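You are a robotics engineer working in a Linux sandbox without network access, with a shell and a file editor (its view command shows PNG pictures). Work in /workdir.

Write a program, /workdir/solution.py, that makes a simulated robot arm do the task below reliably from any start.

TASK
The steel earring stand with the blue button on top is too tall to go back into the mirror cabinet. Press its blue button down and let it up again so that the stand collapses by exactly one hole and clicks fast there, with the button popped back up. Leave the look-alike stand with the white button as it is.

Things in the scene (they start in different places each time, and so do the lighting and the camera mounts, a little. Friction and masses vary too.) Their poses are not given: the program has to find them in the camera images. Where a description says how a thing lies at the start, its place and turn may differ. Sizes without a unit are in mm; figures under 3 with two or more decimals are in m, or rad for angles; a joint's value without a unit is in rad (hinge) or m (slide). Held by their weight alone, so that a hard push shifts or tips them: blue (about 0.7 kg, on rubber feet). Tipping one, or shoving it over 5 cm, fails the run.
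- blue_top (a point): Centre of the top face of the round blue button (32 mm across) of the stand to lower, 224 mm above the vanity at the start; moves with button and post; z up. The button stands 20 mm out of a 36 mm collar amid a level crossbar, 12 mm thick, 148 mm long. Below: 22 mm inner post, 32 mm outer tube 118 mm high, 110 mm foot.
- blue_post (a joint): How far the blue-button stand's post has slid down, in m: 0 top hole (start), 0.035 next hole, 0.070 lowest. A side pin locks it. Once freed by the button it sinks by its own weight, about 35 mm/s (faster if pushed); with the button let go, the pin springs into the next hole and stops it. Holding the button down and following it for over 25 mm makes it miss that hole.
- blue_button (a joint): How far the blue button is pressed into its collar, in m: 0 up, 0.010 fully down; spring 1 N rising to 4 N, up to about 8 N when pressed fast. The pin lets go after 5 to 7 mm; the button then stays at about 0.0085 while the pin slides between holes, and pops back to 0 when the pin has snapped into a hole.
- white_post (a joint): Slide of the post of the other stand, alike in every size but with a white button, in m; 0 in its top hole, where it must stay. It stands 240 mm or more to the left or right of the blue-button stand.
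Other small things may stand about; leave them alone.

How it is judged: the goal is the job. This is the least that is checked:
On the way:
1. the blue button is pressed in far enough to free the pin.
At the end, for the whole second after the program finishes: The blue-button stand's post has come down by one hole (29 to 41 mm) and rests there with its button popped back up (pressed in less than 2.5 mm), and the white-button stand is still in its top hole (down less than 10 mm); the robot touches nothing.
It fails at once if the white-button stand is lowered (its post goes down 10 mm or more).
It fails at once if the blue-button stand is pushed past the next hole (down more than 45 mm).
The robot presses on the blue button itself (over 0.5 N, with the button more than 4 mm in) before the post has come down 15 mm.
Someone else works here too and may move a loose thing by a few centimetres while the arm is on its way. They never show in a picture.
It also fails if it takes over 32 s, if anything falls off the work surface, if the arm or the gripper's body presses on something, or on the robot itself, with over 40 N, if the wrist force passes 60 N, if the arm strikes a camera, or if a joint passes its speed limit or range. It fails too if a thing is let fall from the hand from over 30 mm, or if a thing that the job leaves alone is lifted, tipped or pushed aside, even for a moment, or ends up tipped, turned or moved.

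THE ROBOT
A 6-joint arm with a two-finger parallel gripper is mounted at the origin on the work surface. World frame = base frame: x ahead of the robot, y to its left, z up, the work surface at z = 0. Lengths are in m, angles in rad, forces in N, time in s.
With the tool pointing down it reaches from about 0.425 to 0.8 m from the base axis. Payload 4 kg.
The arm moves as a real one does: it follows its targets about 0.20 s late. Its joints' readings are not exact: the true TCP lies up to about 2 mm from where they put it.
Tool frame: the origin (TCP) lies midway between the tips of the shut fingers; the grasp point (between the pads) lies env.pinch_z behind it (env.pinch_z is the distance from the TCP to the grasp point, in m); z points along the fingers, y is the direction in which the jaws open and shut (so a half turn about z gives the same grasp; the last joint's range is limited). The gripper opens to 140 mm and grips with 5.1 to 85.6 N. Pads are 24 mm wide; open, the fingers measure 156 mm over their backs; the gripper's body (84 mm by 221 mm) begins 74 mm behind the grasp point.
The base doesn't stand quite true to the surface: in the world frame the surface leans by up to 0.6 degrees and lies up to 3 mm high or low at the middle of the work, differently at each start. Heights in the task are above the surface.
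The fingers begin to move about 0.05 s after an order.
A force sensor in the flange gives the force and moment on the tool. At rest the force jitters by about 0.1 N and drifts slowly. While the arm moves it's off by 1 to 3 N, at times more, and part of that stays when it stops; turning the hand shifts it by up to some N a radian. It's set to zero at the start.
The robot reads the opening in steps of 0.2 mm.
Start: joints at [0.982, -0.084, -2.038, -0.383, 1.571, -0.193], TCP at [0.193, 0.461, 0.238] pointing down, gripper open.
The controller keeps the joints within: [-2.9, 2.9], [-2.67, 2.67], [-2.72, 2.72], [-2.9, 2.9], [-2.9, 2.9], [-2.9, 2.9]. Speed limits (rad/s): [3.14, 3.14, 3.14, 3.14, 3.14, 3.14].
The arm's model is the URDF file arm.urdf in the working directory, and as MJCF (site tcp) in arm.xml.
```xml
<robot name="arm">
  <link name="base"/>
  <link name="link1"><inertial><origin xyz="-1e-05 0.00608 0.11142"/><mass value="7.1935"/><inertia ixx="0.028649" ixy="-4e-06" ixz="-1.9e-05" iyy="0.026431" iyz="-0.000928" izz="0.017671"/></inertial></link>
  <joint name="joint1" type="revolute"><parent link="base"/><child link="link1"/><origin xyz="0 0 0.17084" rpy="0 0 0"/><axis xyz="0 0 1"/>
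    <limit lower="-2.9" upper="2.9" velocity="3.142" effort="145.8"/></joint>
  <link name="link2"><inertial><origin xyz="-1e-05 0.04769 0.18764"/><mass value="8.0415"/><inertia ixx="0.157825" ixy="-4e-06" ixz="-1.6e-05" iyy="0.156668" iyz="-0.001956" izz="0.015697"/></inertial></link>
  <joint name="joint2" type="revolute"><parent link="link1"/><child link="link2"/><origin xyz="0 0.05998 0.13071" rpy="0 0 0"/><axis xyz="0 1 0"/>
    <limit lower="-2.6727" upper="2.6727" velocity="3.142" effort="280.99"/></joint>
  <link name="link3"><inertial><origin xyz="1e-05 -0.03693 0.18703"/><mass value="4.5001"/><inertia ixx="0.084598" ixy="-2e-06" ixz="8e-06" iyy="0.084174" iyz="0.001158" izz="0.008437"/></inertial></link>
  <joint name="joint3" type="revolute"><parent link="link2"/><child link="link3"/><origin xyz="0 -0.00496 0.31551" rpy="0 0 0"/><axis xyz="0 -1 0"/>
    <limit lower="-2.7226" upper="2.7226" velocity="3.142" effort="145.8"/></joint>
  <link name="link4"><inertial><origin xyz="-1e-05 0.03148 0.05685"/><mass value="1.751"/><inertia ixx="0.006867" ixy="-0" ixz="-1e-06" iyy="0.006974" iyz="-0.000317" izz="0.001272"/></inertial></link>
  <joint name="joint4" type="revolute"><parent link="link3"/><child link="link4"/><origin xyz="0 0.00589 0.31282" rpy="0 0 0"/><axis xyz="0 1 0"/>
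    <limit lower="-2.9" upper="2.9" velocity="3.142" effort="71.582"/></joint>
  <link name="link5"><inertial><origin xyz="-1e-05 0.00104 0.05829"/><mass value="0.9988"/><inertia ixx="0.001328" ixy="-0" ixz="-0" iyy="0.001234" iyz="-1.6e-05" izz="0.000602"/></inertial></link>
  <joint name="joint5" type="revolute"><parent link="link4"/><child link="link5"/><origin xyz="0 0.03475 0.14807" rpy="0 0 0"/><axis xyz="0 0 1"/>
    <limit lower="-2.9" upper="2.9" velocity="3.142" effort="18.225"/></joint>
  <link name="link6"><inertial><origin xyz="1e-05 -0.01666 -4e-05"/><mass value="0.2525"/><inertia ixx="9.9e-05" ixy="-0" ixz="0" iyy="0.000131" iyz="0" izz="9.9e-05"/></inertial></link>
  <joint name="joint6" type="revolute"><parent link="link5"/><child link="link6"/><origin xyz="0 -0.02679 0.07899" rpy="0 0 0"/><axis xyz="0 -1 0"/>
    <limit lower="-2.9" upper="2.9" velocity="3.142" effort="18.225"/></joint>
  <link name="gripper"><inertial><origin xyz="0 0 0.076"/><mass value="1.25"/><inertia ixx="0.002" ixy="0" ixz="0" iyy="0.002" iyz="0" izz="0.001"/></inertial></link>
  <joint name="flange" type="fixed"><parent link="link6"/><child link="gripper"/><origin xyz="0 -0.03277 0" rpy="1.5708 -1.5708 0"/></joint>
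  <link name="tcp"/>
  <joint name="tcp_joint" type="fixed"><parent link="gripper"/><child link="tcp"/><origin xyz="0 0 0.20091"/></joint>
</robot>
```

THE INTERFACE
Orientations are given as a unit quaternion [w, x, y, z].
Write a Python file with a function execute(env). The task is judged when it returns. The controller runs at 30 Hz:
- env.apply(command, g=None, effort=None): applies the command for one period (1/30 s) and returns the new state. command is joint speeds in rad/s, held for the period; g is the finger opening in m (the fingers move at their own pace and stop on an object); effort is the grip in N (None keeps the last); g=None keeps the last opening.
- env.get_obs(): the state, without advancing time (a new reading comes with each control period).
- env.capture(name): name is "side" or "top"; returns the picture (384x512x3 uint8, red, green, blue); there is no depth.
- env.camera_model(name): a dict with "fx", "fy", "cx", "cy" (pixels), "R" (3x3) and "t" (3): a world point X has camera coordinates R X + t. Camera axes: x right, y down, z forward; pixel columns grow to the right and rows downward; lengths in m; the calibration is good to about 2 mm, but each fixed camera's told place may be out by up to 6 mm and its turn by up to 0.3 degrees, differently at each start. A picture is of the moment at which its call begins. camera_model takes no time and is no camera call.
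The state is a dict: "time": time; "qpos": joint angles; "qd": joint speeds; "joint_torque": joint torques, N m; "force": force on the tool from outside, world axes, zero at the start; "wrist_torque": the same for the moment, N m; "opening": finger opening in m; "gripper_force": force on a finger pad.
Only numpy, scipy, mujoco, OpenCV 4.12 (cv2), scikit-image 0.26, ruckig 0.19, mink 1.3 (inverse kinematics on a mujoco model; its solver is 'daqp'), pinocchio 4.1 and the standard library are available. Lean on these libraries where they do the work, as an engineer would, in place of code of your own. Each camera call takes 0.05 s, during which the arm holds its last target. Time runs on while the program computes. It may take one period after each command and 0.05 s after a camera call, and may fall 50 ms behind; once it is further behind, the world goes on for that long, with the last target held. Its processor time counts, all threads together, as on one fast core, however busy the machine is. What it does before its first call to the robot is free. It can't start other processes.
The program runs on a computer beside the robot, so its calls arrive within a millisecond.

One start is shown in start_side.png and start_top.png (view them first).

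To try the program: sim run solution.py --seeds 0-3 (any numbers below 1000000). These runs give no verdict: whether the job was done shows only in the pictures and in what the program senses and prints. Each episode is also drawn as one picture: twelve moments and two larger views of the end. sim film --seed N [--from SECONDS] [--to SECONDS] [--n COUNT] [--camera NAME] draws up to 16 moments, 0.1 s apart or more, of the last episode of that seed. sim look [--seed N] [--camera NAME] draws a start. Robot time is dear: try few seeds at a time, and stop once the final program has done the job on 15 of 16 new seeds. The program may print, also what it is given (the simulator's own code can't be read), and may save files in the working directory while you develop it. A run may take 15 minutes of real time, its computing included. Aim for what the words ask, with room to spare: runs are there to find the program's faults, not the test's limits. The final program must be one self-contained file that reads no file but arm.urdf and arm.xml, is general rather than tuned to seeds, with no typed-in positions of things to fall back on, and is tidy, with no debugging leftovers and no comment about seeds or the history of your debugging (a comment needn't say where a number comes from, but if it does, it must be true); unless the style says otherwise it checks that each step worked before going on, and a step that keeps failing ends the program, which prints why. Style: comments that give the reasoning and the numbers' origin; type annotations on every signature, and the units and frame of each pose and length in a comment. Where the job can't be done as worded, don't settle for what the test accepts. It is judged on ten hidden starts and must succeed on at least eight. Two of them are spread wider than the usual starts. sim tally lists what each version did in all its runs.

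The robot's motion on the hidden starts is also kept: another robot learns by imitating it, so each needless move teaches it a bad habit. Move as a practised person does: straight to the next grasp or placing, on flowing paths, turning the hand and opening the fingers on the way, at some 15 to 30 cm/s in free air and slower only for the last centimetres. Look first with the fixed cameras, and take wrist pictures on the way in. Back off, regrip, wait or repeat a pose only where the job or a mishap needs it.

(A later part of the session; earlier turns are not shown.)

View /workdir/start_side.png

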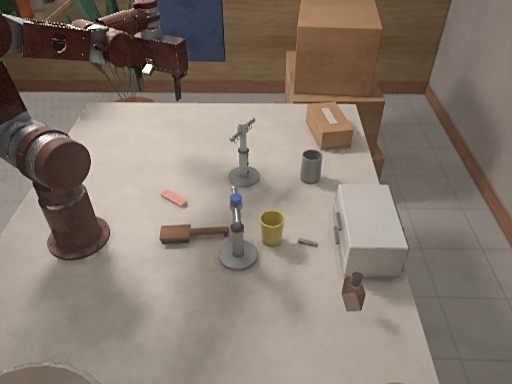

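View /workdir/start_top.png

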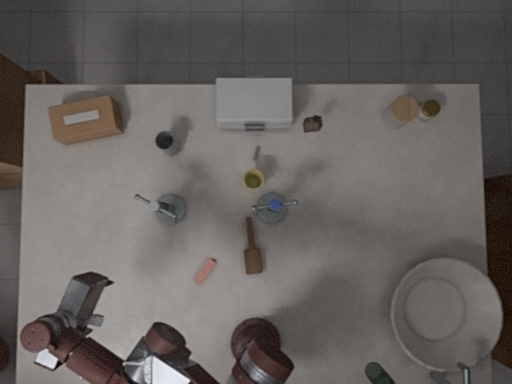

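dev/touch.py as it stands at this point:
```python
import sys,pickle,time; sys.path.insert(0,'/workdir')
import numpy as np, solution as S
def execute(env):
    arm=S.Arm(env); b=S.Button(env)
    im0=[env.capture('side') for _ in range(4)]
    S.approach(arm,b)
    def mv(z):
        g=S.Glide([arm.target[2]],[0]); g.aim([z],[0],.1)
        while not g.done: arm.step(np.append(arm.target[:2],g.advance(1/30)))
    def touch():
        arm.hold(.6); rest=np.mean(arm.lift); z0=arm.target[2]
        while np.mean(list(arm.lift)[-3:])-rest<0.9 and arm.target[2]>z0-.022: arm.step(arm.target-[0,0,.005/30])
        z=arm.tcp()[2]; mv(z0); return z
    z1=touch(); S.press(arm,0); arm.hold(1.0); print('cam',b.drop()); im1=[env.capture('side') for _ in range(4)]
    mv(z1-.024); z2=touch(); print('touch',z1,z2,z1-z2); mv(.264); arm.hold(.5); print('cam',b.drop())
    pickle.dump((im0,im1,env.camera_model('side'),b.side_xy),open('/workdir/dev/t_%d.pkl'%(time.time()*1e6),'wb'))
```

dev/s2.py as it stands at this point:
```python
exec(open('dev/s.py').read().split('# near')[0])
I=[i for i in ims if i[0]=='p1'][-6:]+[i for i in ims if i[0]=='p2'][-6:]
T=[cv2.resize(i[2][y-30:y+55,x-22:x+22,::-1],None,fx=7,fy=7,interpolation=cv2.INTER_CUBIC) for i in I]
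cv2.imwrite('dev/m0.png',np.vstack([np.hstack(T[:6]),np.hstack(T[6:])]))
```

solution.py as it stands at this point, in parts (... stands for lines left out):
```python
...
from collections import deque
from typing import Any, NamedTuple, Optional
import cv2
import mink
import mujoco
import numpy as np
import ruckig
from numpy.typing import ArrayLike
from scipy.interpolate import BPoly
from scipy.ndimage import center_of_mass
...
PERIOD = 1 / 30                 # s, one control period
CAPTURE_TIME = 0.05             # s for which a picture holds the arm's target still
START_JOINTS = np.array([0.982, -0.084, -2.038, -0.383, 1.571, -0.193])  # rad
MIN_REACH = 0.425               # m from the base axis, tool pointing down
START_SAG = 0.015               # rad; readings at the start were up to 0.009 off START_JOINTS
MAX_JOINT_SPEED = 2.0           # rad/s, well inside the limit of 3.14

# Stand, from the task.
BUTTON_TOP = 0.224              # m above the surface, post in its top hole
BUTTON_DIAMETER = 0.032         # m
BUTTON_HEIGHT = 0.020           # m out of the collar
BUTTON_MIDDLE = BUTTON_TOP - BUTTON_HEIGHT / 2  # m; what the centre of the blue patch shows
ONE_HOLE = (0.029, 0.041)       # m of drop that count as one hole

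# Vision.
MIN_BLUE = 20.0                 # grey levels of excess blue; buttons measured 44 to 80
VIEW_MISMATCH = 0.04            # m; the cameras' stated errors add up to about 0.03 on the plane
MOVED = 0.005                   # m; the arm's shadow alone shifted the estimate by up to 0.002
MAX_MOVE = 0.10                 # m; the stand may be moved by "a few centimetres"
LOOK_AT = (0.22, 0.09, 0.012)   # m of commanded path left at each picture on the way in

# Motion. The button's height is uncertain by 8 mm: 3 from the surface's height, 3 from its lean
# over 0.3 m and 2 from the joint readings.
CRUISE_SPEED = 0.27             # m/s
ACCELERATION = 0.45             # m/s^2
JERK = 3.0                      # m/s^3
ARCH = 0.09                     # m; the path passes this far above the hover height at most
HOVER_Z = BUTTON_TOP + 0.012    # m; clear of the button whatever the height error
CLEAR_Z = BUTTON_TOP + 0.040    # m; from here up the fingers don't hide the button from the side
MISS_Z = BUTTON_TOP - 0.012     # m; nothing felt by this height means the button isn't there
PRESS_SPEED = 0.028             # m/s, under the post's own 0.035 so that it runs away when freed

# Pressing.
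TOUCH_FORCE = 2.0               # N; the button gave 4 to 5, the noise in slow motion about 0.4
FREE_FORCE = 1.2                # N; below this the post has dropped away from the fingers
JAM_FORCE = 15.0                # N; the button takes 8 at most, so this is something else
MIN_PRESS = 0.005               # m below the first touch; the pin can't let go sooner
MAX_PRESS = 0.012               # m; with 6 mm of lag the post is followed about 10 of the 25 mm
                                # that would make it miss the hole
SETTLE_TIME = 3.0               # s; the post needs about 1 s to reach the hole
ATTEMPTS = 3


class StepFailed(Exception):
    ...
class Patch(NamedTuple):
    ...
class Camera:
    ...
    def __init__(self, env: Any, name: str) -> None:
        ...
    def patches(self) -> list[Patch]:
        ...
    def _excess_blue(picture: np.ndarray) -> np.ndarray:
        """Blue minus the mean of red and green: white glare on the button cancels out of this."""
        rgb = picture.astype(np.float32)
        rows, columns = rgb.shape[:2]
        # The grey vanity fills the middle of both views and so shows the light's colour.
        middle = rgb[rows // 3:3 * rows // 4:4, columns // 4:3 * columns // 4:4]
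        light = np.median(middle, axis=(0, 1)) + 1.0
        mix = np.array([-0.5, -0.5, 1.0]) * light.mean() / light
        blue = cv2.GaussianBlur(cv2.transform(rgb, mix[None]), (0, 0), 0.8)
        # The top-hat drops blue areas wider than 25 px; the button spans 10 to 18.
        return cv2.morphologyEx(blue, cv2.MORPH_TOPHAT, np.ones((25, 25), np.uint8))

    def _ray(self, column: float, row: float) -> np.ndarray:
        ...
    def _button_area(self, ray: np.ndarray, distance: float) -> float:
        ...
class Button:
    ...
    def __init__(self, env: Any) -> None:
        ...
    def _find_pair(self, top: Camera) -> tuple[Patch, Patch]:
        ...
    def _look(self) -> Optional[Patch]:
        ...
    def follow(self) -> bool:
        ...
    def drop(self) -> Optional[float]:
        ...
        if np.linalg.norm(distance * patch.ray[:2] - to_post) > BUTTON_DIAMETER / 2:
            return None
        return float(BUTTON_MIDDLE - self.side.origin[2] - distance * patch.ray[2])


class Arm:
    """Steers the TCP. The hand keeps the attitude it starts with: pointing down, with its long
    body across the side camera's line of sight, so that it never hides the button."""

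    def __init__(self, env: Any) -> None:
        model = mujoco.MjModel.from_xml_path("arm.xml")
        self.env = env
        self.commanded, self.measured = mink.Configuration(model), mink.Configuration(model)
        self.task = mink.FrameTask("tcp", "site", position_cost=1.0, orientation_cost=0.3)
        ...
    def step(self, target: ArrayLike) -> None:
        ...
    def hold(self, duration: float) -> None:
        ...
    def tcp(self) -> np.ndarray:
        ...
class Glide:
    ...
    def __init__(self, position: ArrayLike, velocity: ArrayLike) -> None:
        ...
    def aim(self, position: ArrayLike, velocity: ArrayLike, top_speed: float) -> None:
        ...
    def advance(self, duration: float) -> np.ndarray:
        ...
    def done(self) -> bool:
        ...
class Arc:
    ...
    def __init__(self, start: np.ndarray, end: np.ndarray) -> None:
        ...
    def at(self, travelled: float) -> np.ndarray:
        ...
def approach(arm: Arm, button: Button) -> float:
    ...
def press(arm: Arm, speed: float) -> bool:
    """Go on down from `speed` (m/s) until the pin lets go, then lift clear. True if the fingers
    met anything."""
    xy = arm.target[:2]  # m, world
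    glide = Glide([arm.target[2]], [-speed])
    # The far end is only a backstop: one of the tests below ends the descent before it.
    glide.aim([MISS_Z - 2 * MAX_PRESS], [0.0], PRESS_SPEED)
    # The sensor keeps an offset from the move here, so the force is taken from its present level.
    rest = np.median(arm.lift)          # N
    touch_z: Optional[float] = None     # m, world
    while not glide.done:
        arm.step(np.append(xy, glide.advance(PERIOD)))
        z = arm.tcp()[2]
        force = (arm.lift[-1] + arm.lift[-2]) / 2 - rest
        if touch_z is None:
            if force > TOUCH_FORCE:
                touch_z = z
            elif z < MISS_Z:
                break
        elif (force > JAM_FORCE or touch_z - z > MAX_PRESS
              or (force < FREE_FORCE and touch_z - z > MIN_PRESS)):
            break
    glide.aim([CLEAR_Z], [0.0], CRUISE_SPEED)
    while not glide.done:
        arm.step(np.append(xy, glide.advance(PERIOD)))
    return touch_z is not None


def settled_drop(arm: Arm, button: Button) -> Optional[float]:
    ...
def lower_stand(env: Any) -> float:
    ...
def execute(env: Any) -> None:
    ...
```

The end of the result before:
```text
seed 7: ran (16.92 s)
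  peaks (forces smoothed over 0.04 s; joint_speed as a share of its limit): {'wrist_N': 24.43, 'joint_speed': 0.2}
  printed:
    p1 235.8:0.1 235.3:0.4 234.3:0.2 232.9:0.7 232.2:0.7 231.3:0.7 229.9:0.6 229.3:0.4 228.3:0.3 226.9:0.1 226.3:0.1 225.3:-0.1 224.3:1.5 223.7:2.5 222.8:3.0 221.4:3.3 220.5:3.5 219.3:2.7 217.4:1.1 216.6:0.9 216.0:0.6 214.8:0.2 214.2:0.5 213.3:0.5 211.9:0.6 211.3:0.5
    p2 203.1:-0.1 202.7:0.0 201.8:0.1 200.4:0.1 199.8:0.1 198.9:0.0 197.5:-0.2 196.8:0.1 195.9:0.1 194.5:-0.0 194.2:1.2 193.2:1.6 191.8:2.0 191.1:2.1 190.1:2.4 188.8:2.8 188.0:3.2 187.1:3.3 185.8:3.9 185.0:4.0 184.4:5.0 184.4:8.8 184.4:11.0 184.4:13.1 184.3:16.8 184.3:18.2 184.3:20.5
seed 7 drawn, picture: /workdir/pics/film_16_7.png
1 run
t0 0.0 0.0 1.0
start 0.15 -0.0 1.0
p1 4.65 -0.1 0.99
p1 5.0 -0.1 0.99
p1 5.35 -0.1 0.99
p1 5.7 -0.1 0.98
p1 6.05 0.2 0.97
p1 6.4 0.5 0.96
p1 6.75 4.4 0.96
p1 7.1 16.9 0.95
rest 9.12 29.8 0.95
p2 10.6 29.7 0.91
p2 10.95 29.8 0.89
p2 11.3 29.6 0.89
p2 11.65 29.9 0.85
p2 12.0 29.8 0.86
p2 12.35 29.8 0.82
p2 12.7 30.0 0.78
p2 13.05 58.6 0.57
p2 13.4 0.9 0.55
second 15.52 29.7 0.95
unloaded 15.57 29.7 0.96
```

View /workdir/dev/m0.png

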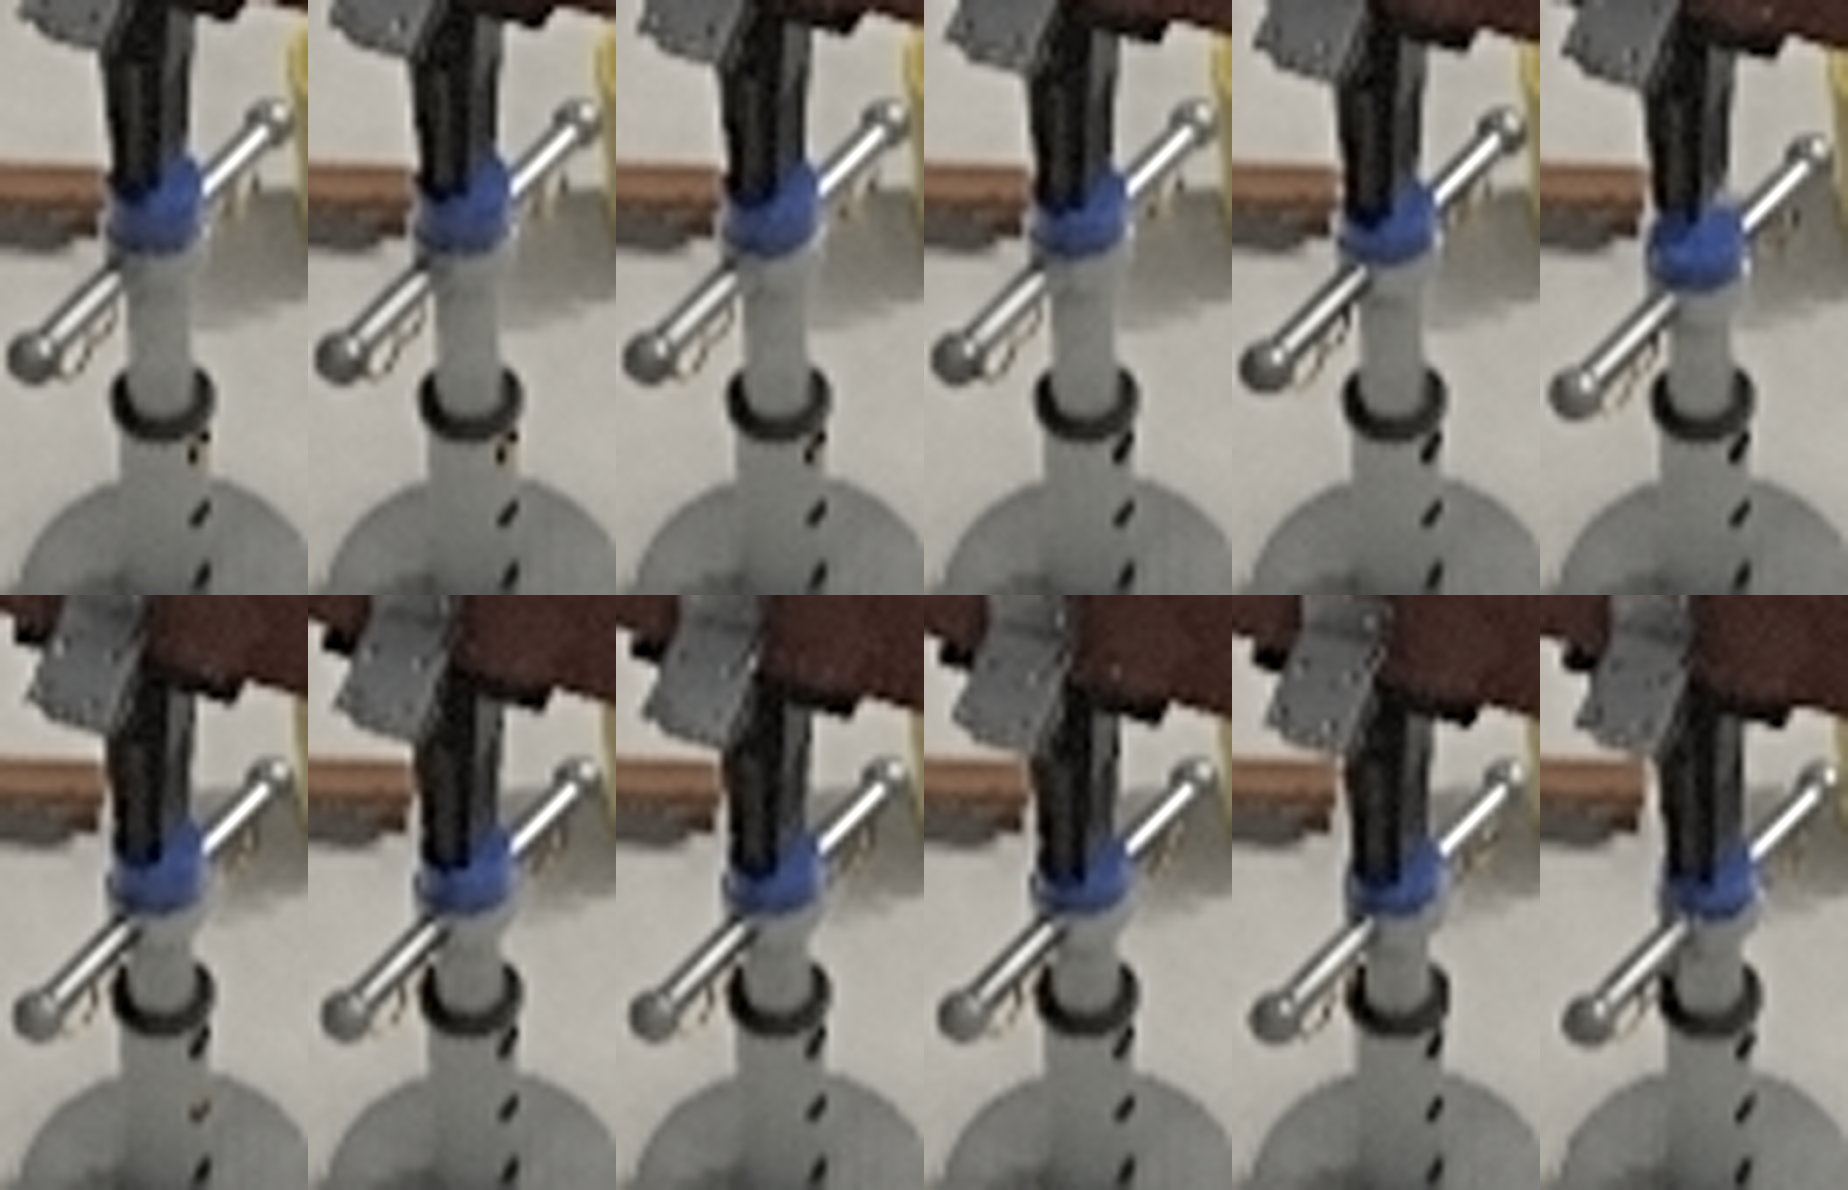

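```bash
cd /workdir; python - <<'E'
s=open('solution.py').read()
s=s.replace('''ONE_HOLE = (0.029, 0.041)       # m of drop that count as one hole
''','''# The task counts a drop of 29 to 41 mm as one hole, and the post was measured to stop at about 30.
# The camera reads that to about 2 mm, so the range is widened by 5 mm each way; no drop (0 mm)
# and two holes (70 mm) still lie far outside it.
ONE_HOLE = (0.024, 0.046)       # m
''')
open('solution.py','w').write(s)
E
cat > dev/r.py <<'E'
import pickle,glob,numpy as np,cv2
W=900;rows=[]
for f in sorted(glob.glob('dev/r_*.pkl'))[-6:]:
    L,ims,c=pickle.load(open(f,'rb')); t=L[:,0]; v=np.linalg.norm(np.diff(L[:,4:7],axis=0),axis=1)/np.diff(t)
    im=np.full((330,W,3),255,np.uint8)
    def pl(x,y,col): cv2.polylines(im,[np.int32(np.c_[x*110,300-y])],False,col,1,cv2.LINE_AA)
    pl(t[1:],v*800,(255,0,0)); pl(t,(L[:,6]-.2)*2000,(0,140,0)); pl(t,L[:,9]*15+20,(0,0,255)); pl(t,L[:,10]*1000,(120,120,120))
    for i in ims: cv2.line(im,(int(i[0]*110),315),(int(i[0]*110),329),(0,0,0))
    k=np.argmin(L[:,6]); print('zmin',L[k,6].round(4),'xy err',((L[k,4:6]-L[k,1:3])*1e3).round(1),'vmax',v.max().round(2),'open',L[k,10])
    rows.append(im)
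cv2.imwrite('dev/m0.png',np.vstack([np.hstack(rows[i:i+2]) for i in range(0,6,2)]))
E
python dev/r.py
for k in 1 3 4; do cat > dev/mv$k.py <<E
import sys; sys.path.insert(0,'/workdir')
import numpy as np, solution as S
def execute(env):
    init,fol=S.Button.__init__,S.Button.follow; n=[0]; d=np.array([0.025,0.03])*(1 if $k!=3 else -1)
    def i2(b,e): init(b,e); b.xy=b.xy+d; b.side_xy=b.side_xy+d
    def f2(b):
        n[0]+=1
        if n[0]<$k: b._look(); return False
        return fol(b)
    S.Button.__init__,S.Button.follow=i2,f2
    S.execute(env)
E
sim run dev/mv$k.py --seeds 1$k; done
```

View /workdir/dev/m0.png

```text
zmin 0.2102 xy err [-0.1 -0.5] vmax 0.28 open 0.00037
zmin 0.2095 xy err [-0.2 -0.5] vmax 0.28 open 0.00037
zmin 0.2058 xy err [-0.5 -0.1] vmax 0.28 open 0.00037
zmin 0.2048 xy err [-0.4 -0.2] vmax 0.28 open 0.00037
zmin 0.2089 xy err [-0.1 -0.4] vmax 0.28 open 0.00037
zmin 0.2093 xy err [-0.4 -0.2] vmax 0.28 open 0.00037
seed 11: ran (6.32 s)
  peaks (forces smoothed over 0.04 s; joint_speed as a share of its limit): {'wrist_N': 4.67, 'joint_speed': 0.2}
  printed:
    The stand has moved by [-25. -31.] mm; following it.
    Done: the post rests 32.6 mm lower.
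seed 11 drawn, picture: /workdir/pics/film_17_11.png
1 run
seed 13: ran (8.15 s)
  peaks (forces smoothed over 0.04 s; joint_speed as a share of its limit): {'wrist_N': 4.47, 'joint_speed': 0.2}
  printed:
    The stand has moved by [25. 29.] mm; following it.
    Done: the post rests 30.2 mm lower.
seed 13 drawn, picture: /workdir/pics/film_18_13.png
1 run
seed 14: ran (9.82 s)
  peaks (forces smoothed over 0.04 s; joint_speed as a share of its limit): {'wrist_N': 4.38, 'joint_speed': 0.2}
  printed:
    No button was felt.
    The stand has moved by [-25. -31.] mm; following it.
    Done: the post rests 29.7 mm lower.
seed 14 drawn, picture: /workdir/pics/film_19_14.png
1 run
```

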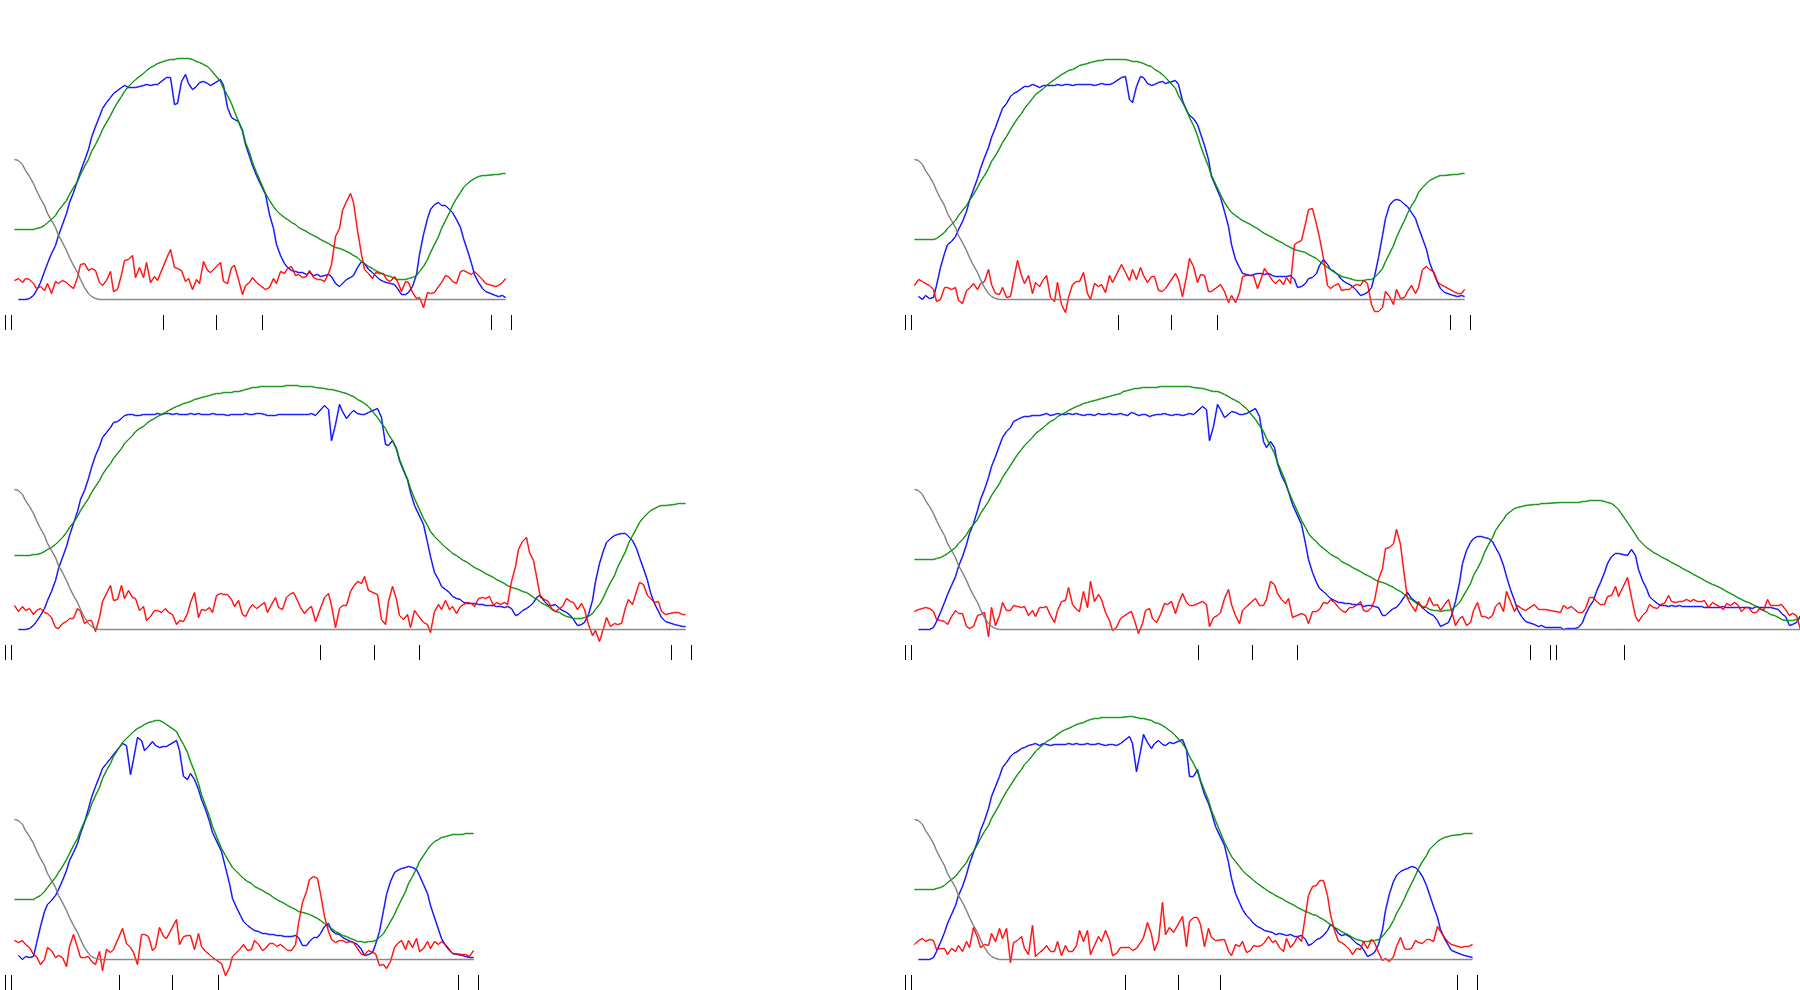

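```bash
cd /workdir; python - <<'E'
s=open('solution.py').read()
def rep(a,b):
    global s
    assert s.count(a)==1,a
    s=s.replace(a,b)
rep('''    # The sensor keeps an offset from the move here, so the force is taken from its present level.
''','''    # The sensor keeps an offset from the move here, so the force is counted from its level just
    # before the trailing fingertips pass the hover height.
''')
rep('''        if touch_z is None:
            if force > TOUCH_FORCE:
''','''        if touch_z is None:
            if z > HOVER_Z:
                rest = np.median(arm.lift)
            elif force > TOUCH_FORCE:
''')
rep("VIEW_MISMATCH = 0.04            # m; the cameras' stated errors add up to about 0.03 on the plane","VIEW_MISMATCH = 0.05            # m; the stated camera and height errors add up to about 0.04")
rep("MOVED = 0.005                   # m; the arm's shadow alone shifted the estimate by up to 0.002","MOVED = 0.006                   # m; an unmoved stand seemed to shift by up to 0.004")
rep("followed about 10 of","followed about 12 of")
rep("the button spans 10 to 18.","the button spans about 10 to 20.")
rep("so that it never hides the button.","which leaves the button in view.")
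open('solution.py','w').write(s)
E
sim run solution.py --seeds 100-107
```

```text
seed 100: ran (5.92 s)
  peaks (forces smoothed over 0.04 s; joint_speed as a share of its limit): {'wrist_N': 4.71, 'joint_speed': 0.17}
  printed:
    Done: the post rests 30.1 mm lower.
seed 101: ran (7.08 s)
  peaks (forces smoothed over 0.04 s; joint_speed as a share of its limit): {'wrist_N': 4.95, 'joint_speed': 0.2}
  printed:
    Done: the post rests 33.9 mm lower.
seed 102: ran (6.42 s)
  peaks (forces smoothed over 0.04 s; joint_speed as a share of its limit): {'wrist_N': 4.83, 'joint_speed': 0.19}
  printed:
    Done: the post rests 29.8 mm lower.
seed 103: ran (7.78 s)
  peaks (forces smoothed over 0.04 s; joint_speed as a share of its limit): {'wrist_N': 4.64, 'joint_speed': 0.2}
  printed:
    Done: the post rests 32.1 mm lower.
seed 104: ran (6.38 s)
  peaks (forces smoothed over 0.04 s; joint_speed as a share of its limit): {'wrist_N': 5.04, 'joint_speed': 0.17}
  printed:
    Done: the post rests 29.5 mm lower.
seed 105: ran (5.78 s)
  peaks (forces smoothed over 0.04 s; joint_speed as a share of its limit): {'wrist_N': 4.95, 'joint_speed': 0.16}
  printed:
    Done: the post rests 30.7 mm lower.
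seed 106: ran (7.25 s)
  peaks (forces smoothed over 0.04 s; joint_speed as a share of its limit): {'wrist_N': 4.66, 'joint_speed': 0.2}
  printed:
    Done: the post rests 29.2 mm lower.
seed 107: ran (5.88 s)
  peaks (forces smoothed over 0.04 s; joint_speed as a share of its limit): {'wrist_N': 4.94, 'joint_speed': 0.21}
  printed:
    Done: the post rests 31.6 mm lower.
seed 100 drawn, picture: /workdir/pics/film_27_100.png
seed 101 drawn, picture: /workdir/pics/film_27_101.png
seed 102 drawn, picture: /workdir/pics/film_27_102.png
seed 103 drawn, picture: /workdir/pics/film_27_103.png
seed 104 drawn, picture: /workdir/pics/film_27_104.png
seed 105 drawn, picture: /workdir/pics/film_27_105.png
seed 106 drawn, picture: /workdir/pics/film_27_106.png
seed 107 drawn, picture: /workdir/pics/film_27_107.png
8 run
```

```bash
cd /workdir; sim run solution.py --seeds 108-115 | grep -v drawn; sim tally; python -c "
import cv2,numpy as np,glob
T=[]
for s in range(100,116):
    im=cv2.imread(sorted(glob.glob(f'pics/film_*_{s}.png'))[-1]); T.append(im[675+60:675+420,600+200:600+520])
cv2.imwrite('dev/m0.png',np.vstack([np.hstack((T+[T[0]*0]*2)[i:i+6]) for i in (0,6,12)]))"
```

View /workdir/dev/m0.png

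View /workdir/pics/film_27_103.png

```text
seed 108: ran (6.22 s)
  peaks (forces smoothed over 0.04 s; joint_speed as a share of its limit): {'wrist_N': 4.48, 'joint_speed': 0.18}
  printed:
    Done: the post rests 30.8 mm lower.
seed 109: ran (7.15 s)
  peaks (forces smoothed over 0.04 s; joint_speed as a share of its limit): {'wrist_N': 4.96, 'joint_speed': 0.21}
  printed:
    Done: the post rests 32.3 mm lower.
seed 110: ran (7.08 s)
  peaks (forces smoothed over 0.04 s; joint_speed as a share of its limit): {'wrist_N': 5.02, 'joint_speed': 0.22}
  printed:
    Done: the post rests 35.1 mm lower.
seed 111: ran (6.38 s)
  peaks (forces smoothed over 0.04 s; joint_speed as a share of its limit): {'wrist_N': 4.83, 'joint_speed': 0.2}
  printed:
    Done: the post rests 30.8 mm lower.
seed 112: ran (6.22 s)
  peaks (forces smoothed over 0.04 s; joint_speed as a share of its limit): {'wrist_N': 4.81, 'joint_speed': 0.18}
  printed:
    Done: the post rests 30.5 mm lower.
seed 113: ran (6.08 s)
  peaks (forces smoothed over 0.04 s; joint_speed as a share of its limit): {'wrist_N': 4.85, 'joint_speed': 0.16}
  printed:
    Done: the post rests 29.9 mm lower.
seed 114: ran (7.52 s)
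  peaks (forces smoothed over 0.04 s; joint_speed as a share of its limit): {'wrist_N': 4.9, 'joint_speed': 0.2}
  printed:
    Done: the post rests 34.0 mm lower.
seed 115: ran (7.25 s)
  peaks (forces smoothed over 0.04 s; joint_speed as a share of its limit): {'wrist_N': 4.79, 'joint_speed': 0.21}
  printed:
    Done: the post rests 25.4 mm lower.
8 run
version 1, dev/grab.py: 2 runs, on seeds 0-1; peak wrist force 0 N, highest fall 0 mm, largest shift of a thing to be left alone 0 mm
version 2, dev/exp.py: 4 runs, on seeds 0-3; peak wrist force 5 N, highest fall 0 mm, largest shift of a thing to be left alone 0 mm
version 3, dev/rec.py: 6 runs, on seeds 4-9; peak wrist force 5 N, highest fall 0 mm, largest shift of a thing to be left alone 0 mm
version 4, dev/touch.py: 2 runs, on seeds 6-7; peak wrist force 5 N, highest fall 0 mm, largest shift of a thing to be left alone 0 mm
version 5, dev/seat.py: 1 runs, on seeds 7; peak wrist force 22 N, highest fall 0 mm, largest shift of a thing to be left alone 0 mm
version 6, dev/seat2.py: 1 runs, on seeds 7; peak wrist force 24 N, highest fall 0 mm, largest shift of a thing to be left alone 0 mm
version 7, dev/mv1.py: 1 runs, on seeds 11; peak wrist force 5 N, highest fall 0 mm, largest shift of a thing to be left alone 0 mm
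version 8, dev/mv3.py: 1 runs, on seeds 13; peak wrist force 4 N, highest fall 0 mm, largest shift of a thing to be left alone 0 mm
version 9, dev/mv4.py: 1 runs, on seeds 14; peak wrist force 4 N, highest fall 0 mm, largest shift of a thing to be left alone 0 mm
version 10, solution.py as it stands: 16 runs, on seeds 100-115; peak wrist force 5 N, highest fall 0 mm, largest shift of a thing to be left alone 0 mm
```

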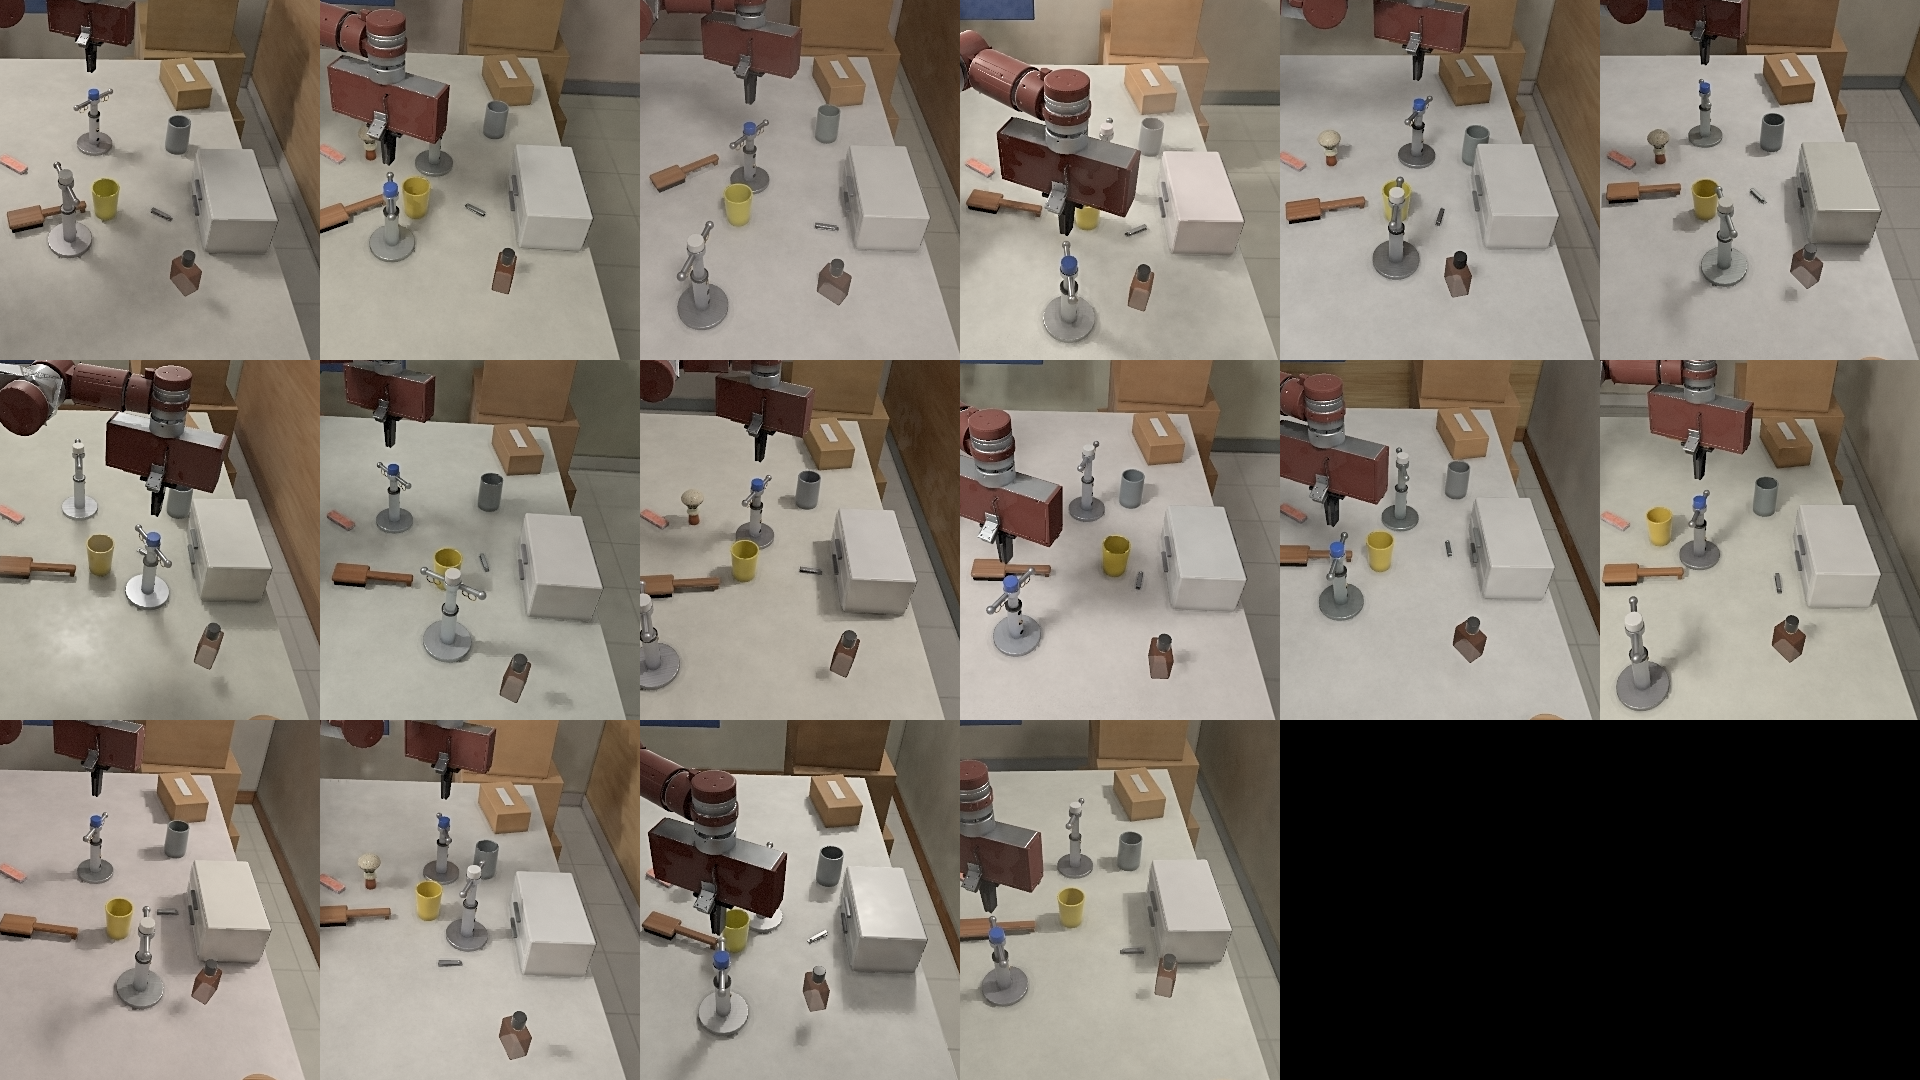

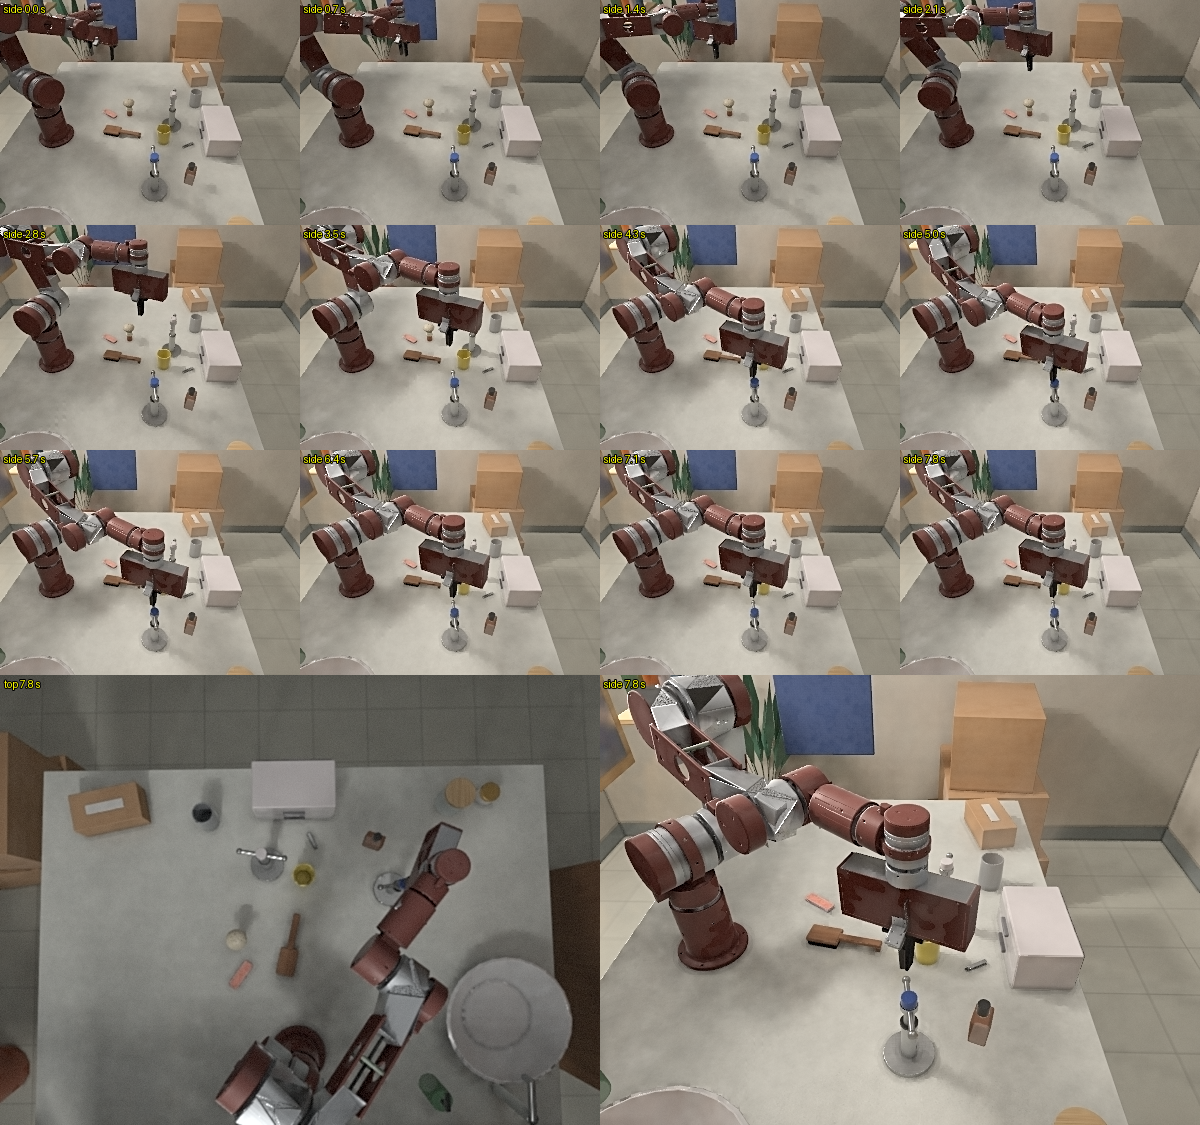

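```bash
cd /workdir; rm dev/t_*.pkl; sim run dev/touch.py --seeds 115 | grep -v drawn; sim run dev/touch.py --seeds 110| grep -v drawn; cat > dev/t2.py <<'E'
import sys; sys.path.insert(0,'/workdir')
import pickle,glob,numpy as np,cv2,solution as S
rows=[]
for f in sorted(glob.glob('dev/t_*.pkl')):
    a,b,c,xy=pickle.load(open(f,'rb'))
    X=c['R']@np.r_[xy,.2]+c['t'];x,y=int(X[0]/X[2]*c['fx']+c['cx']),int(X[1]/X[2]*c['fy']+c['cy']); r=[]
    for im in(a[0],b[0]):
        r.append(im[y-25:y+35,x-20:x+20,::-1]); r.append(cv2.cvtColor(np.clip(S.Camera._excess_blue(im)*3,0,255).astype(np.uint8),8)[y-25:y+35,x-20:x+20])
    rows.append(cv2.resize(np.hstack(r),None,fx=9,fy=9,interpolation=cv2.INTER_CUBIC))
cv2.imwrite('dev/m0.png',np.vstack(rows))
E
python dev/t2.py
```

View /workdir/dev/m0.png

```text
seed 115: ran (16.85 s)
  peaks (forces smoothed over 0.04 s; joint_speed as a share of its limit): {'wrist_N': 4.75, 'joint_speed': 0.21}
  printed:
    cam 0.025423924663829922
    touch 0.22484819853352495 0.19506495975208246 0.029783238781442484
    cam 0.025371995704391415
1 run
seed 110: ran (16.92 s)
  peaks (forces smoothed over 0.04 s; joint_speed as a share of its limit): {'wrist_N': 4.98, 'joint_speed': 0.22}
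  printed:
    cam 0.03506613617989518
    touch 0.2241880461541925 0.19429493770591524 0.02989310844827725
    cam 0.035069923274103076
1 run
```

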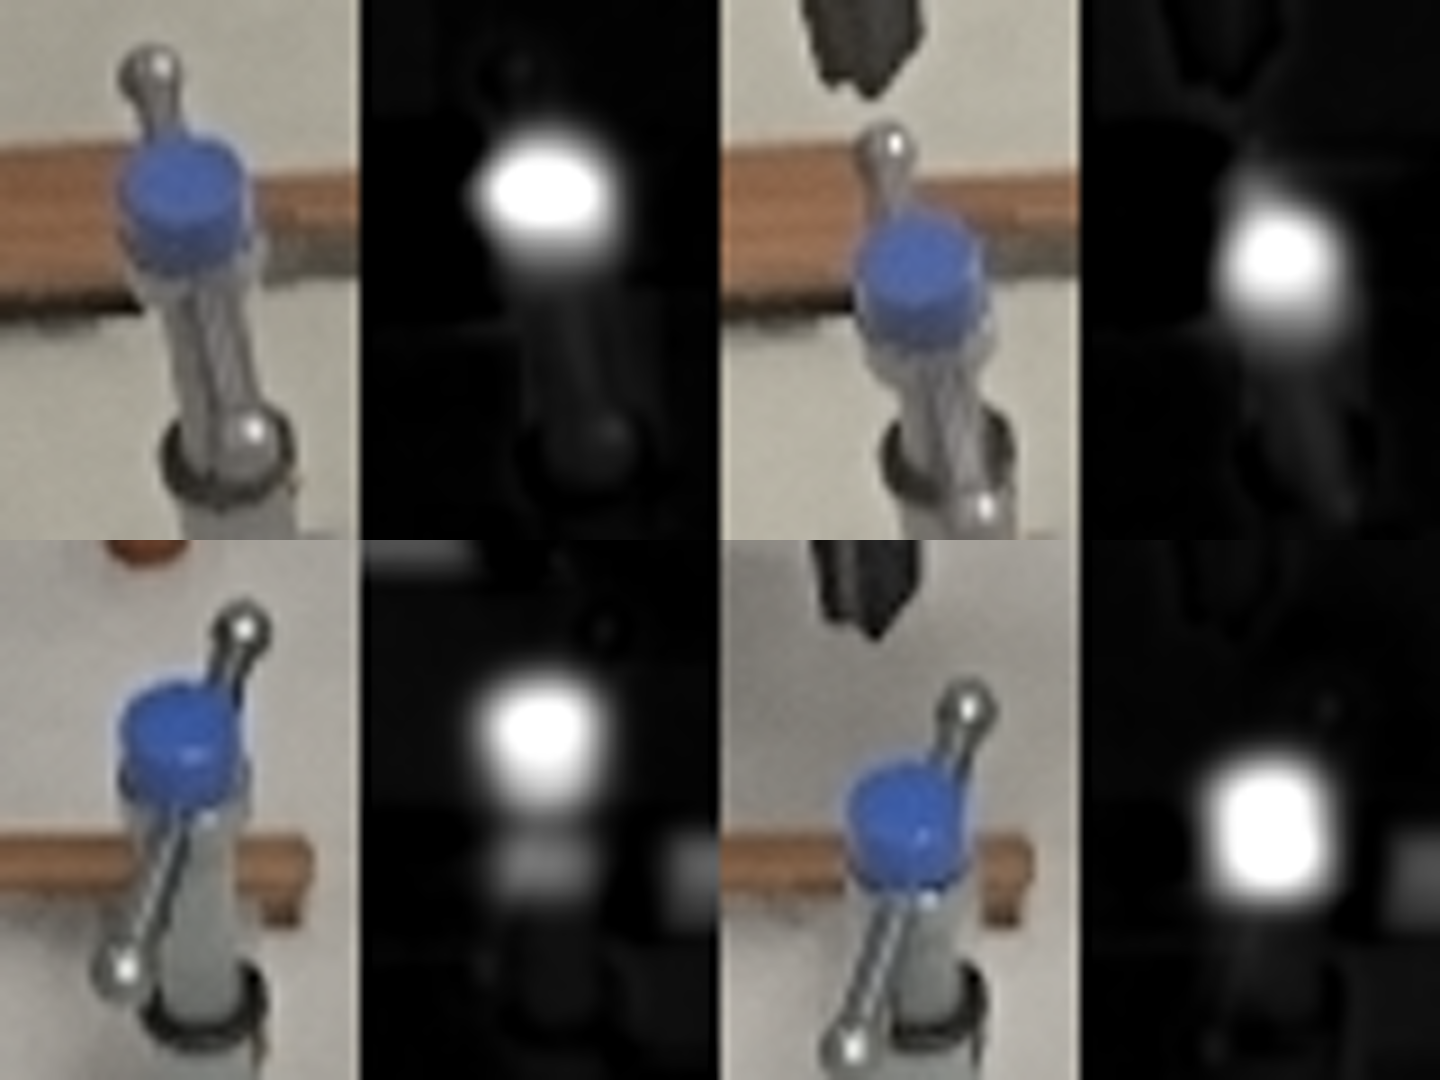

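```bash
cd /workdir; python - <<'E'
s=open('solution.py').read()
a='''        blue = cv2.GaussianBlur(cv2.transform(rgb, mix[None]), (0, 0), 0.8)
'''
assert a in s
s=s.replace(a,'''        # Brown and yellow score below zero, and would make anything in front of them seem blue.
        blue = cv2.GaussianBlur(np.maximum(cv2.transform(rgb, mix[None]), 0.0), (0, 0), 0.8)
''')
open('solution.py','w').write(s)
E
cat > dev/v.py <<'E'
import sys; sys.path.insert(0,'/workdir')
import pickle,glob,numpy as np,solution as S
np.set_printoptions(precision=1,suppress=True,linewidth=200)
class E:
    def camera_model(s,n): return s.c[n]
    def capture(s,n): return s.im[n]
for f in sorted(glob.glob('dev/[er]_*.pkl')):
    L,ims,c=pickle.load(open(f,'rb')); e=E(); e.c=c; e.im={'top':ims[0][2],'side':ims[1][2]}; b=S.Button(e)
    T=S.Camera(e,'top').patches(); Sd=b.side.patches(); o=[];sh=[]
    for i in ims:
        if i[1]=='side':
            e.im['side']=i[2]; d=b.drop()
            if d>.02:o.append(d)
            else: sh.append(np.linalg.norm(b._look().spot-b.side_xy))
    print([round(p.blue) for p in T],[round(p.blue) for p in Sd],(b.side_xy-T[0].spot)*1e3,'maxshift',round(max(sh)*1e3,1),np.array(o)*1e3)
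for f in sorted(glob.glob('dev/t_*.pkl')):
    a,bb,c,xy=pickle.load(open(f,'rb')); e=E(); e.c={'side':c}; e.im={'side':a[0]}; b=S.Button.__new__(S.Button); b.side=S.Camera(e,'side'); b.side_xy=xy; b.side_xy=b._look().spot; e.im['side']=bb[0]; print(b.drop())
E
python dev/v.py
```

```text
[48] [64] [0.3 5.9] maxshift 1.4 [30.4 30.  29.9 29.8]
[55] [87] [ 7.6 -8.5] maxshift 1.9 [30.6 30.2 30.2 30.1]
[61] [69] [-7.2  9.8] maxshift 3.9 [30.2 30.1 30.2 30.1]
[49] [44] [0.2 7.9] maxshift 0.8 [31.4 29.9 29.6 29.8]
[51] [76] [ 5.2 15.7] maxshift 2.6 [30. 30.]
[53] [74] [-2.9  2.5] maxshift 1.2 [30.5 30.7]
[54] [24, 47] [0.1 0.3] maxshift 1.5 [31.3 31.3]
[56] [23, 79] [-2.8 10.3] maxshift 0.3 [30.6 30.6 30.6 30.6 30.7 30.6 30.6]
[50] [58] [-1.3 -2.3] maxshift 1.9 [31.2 31.5]
Traceback (most recent call last):
  File "/workdir/dev/v.py", line 13, in <module>
    if d>.02:o.append(d)
       ^^^^^
TypeError: '>' not supported between instances of 'NoneType' and 'float'
```

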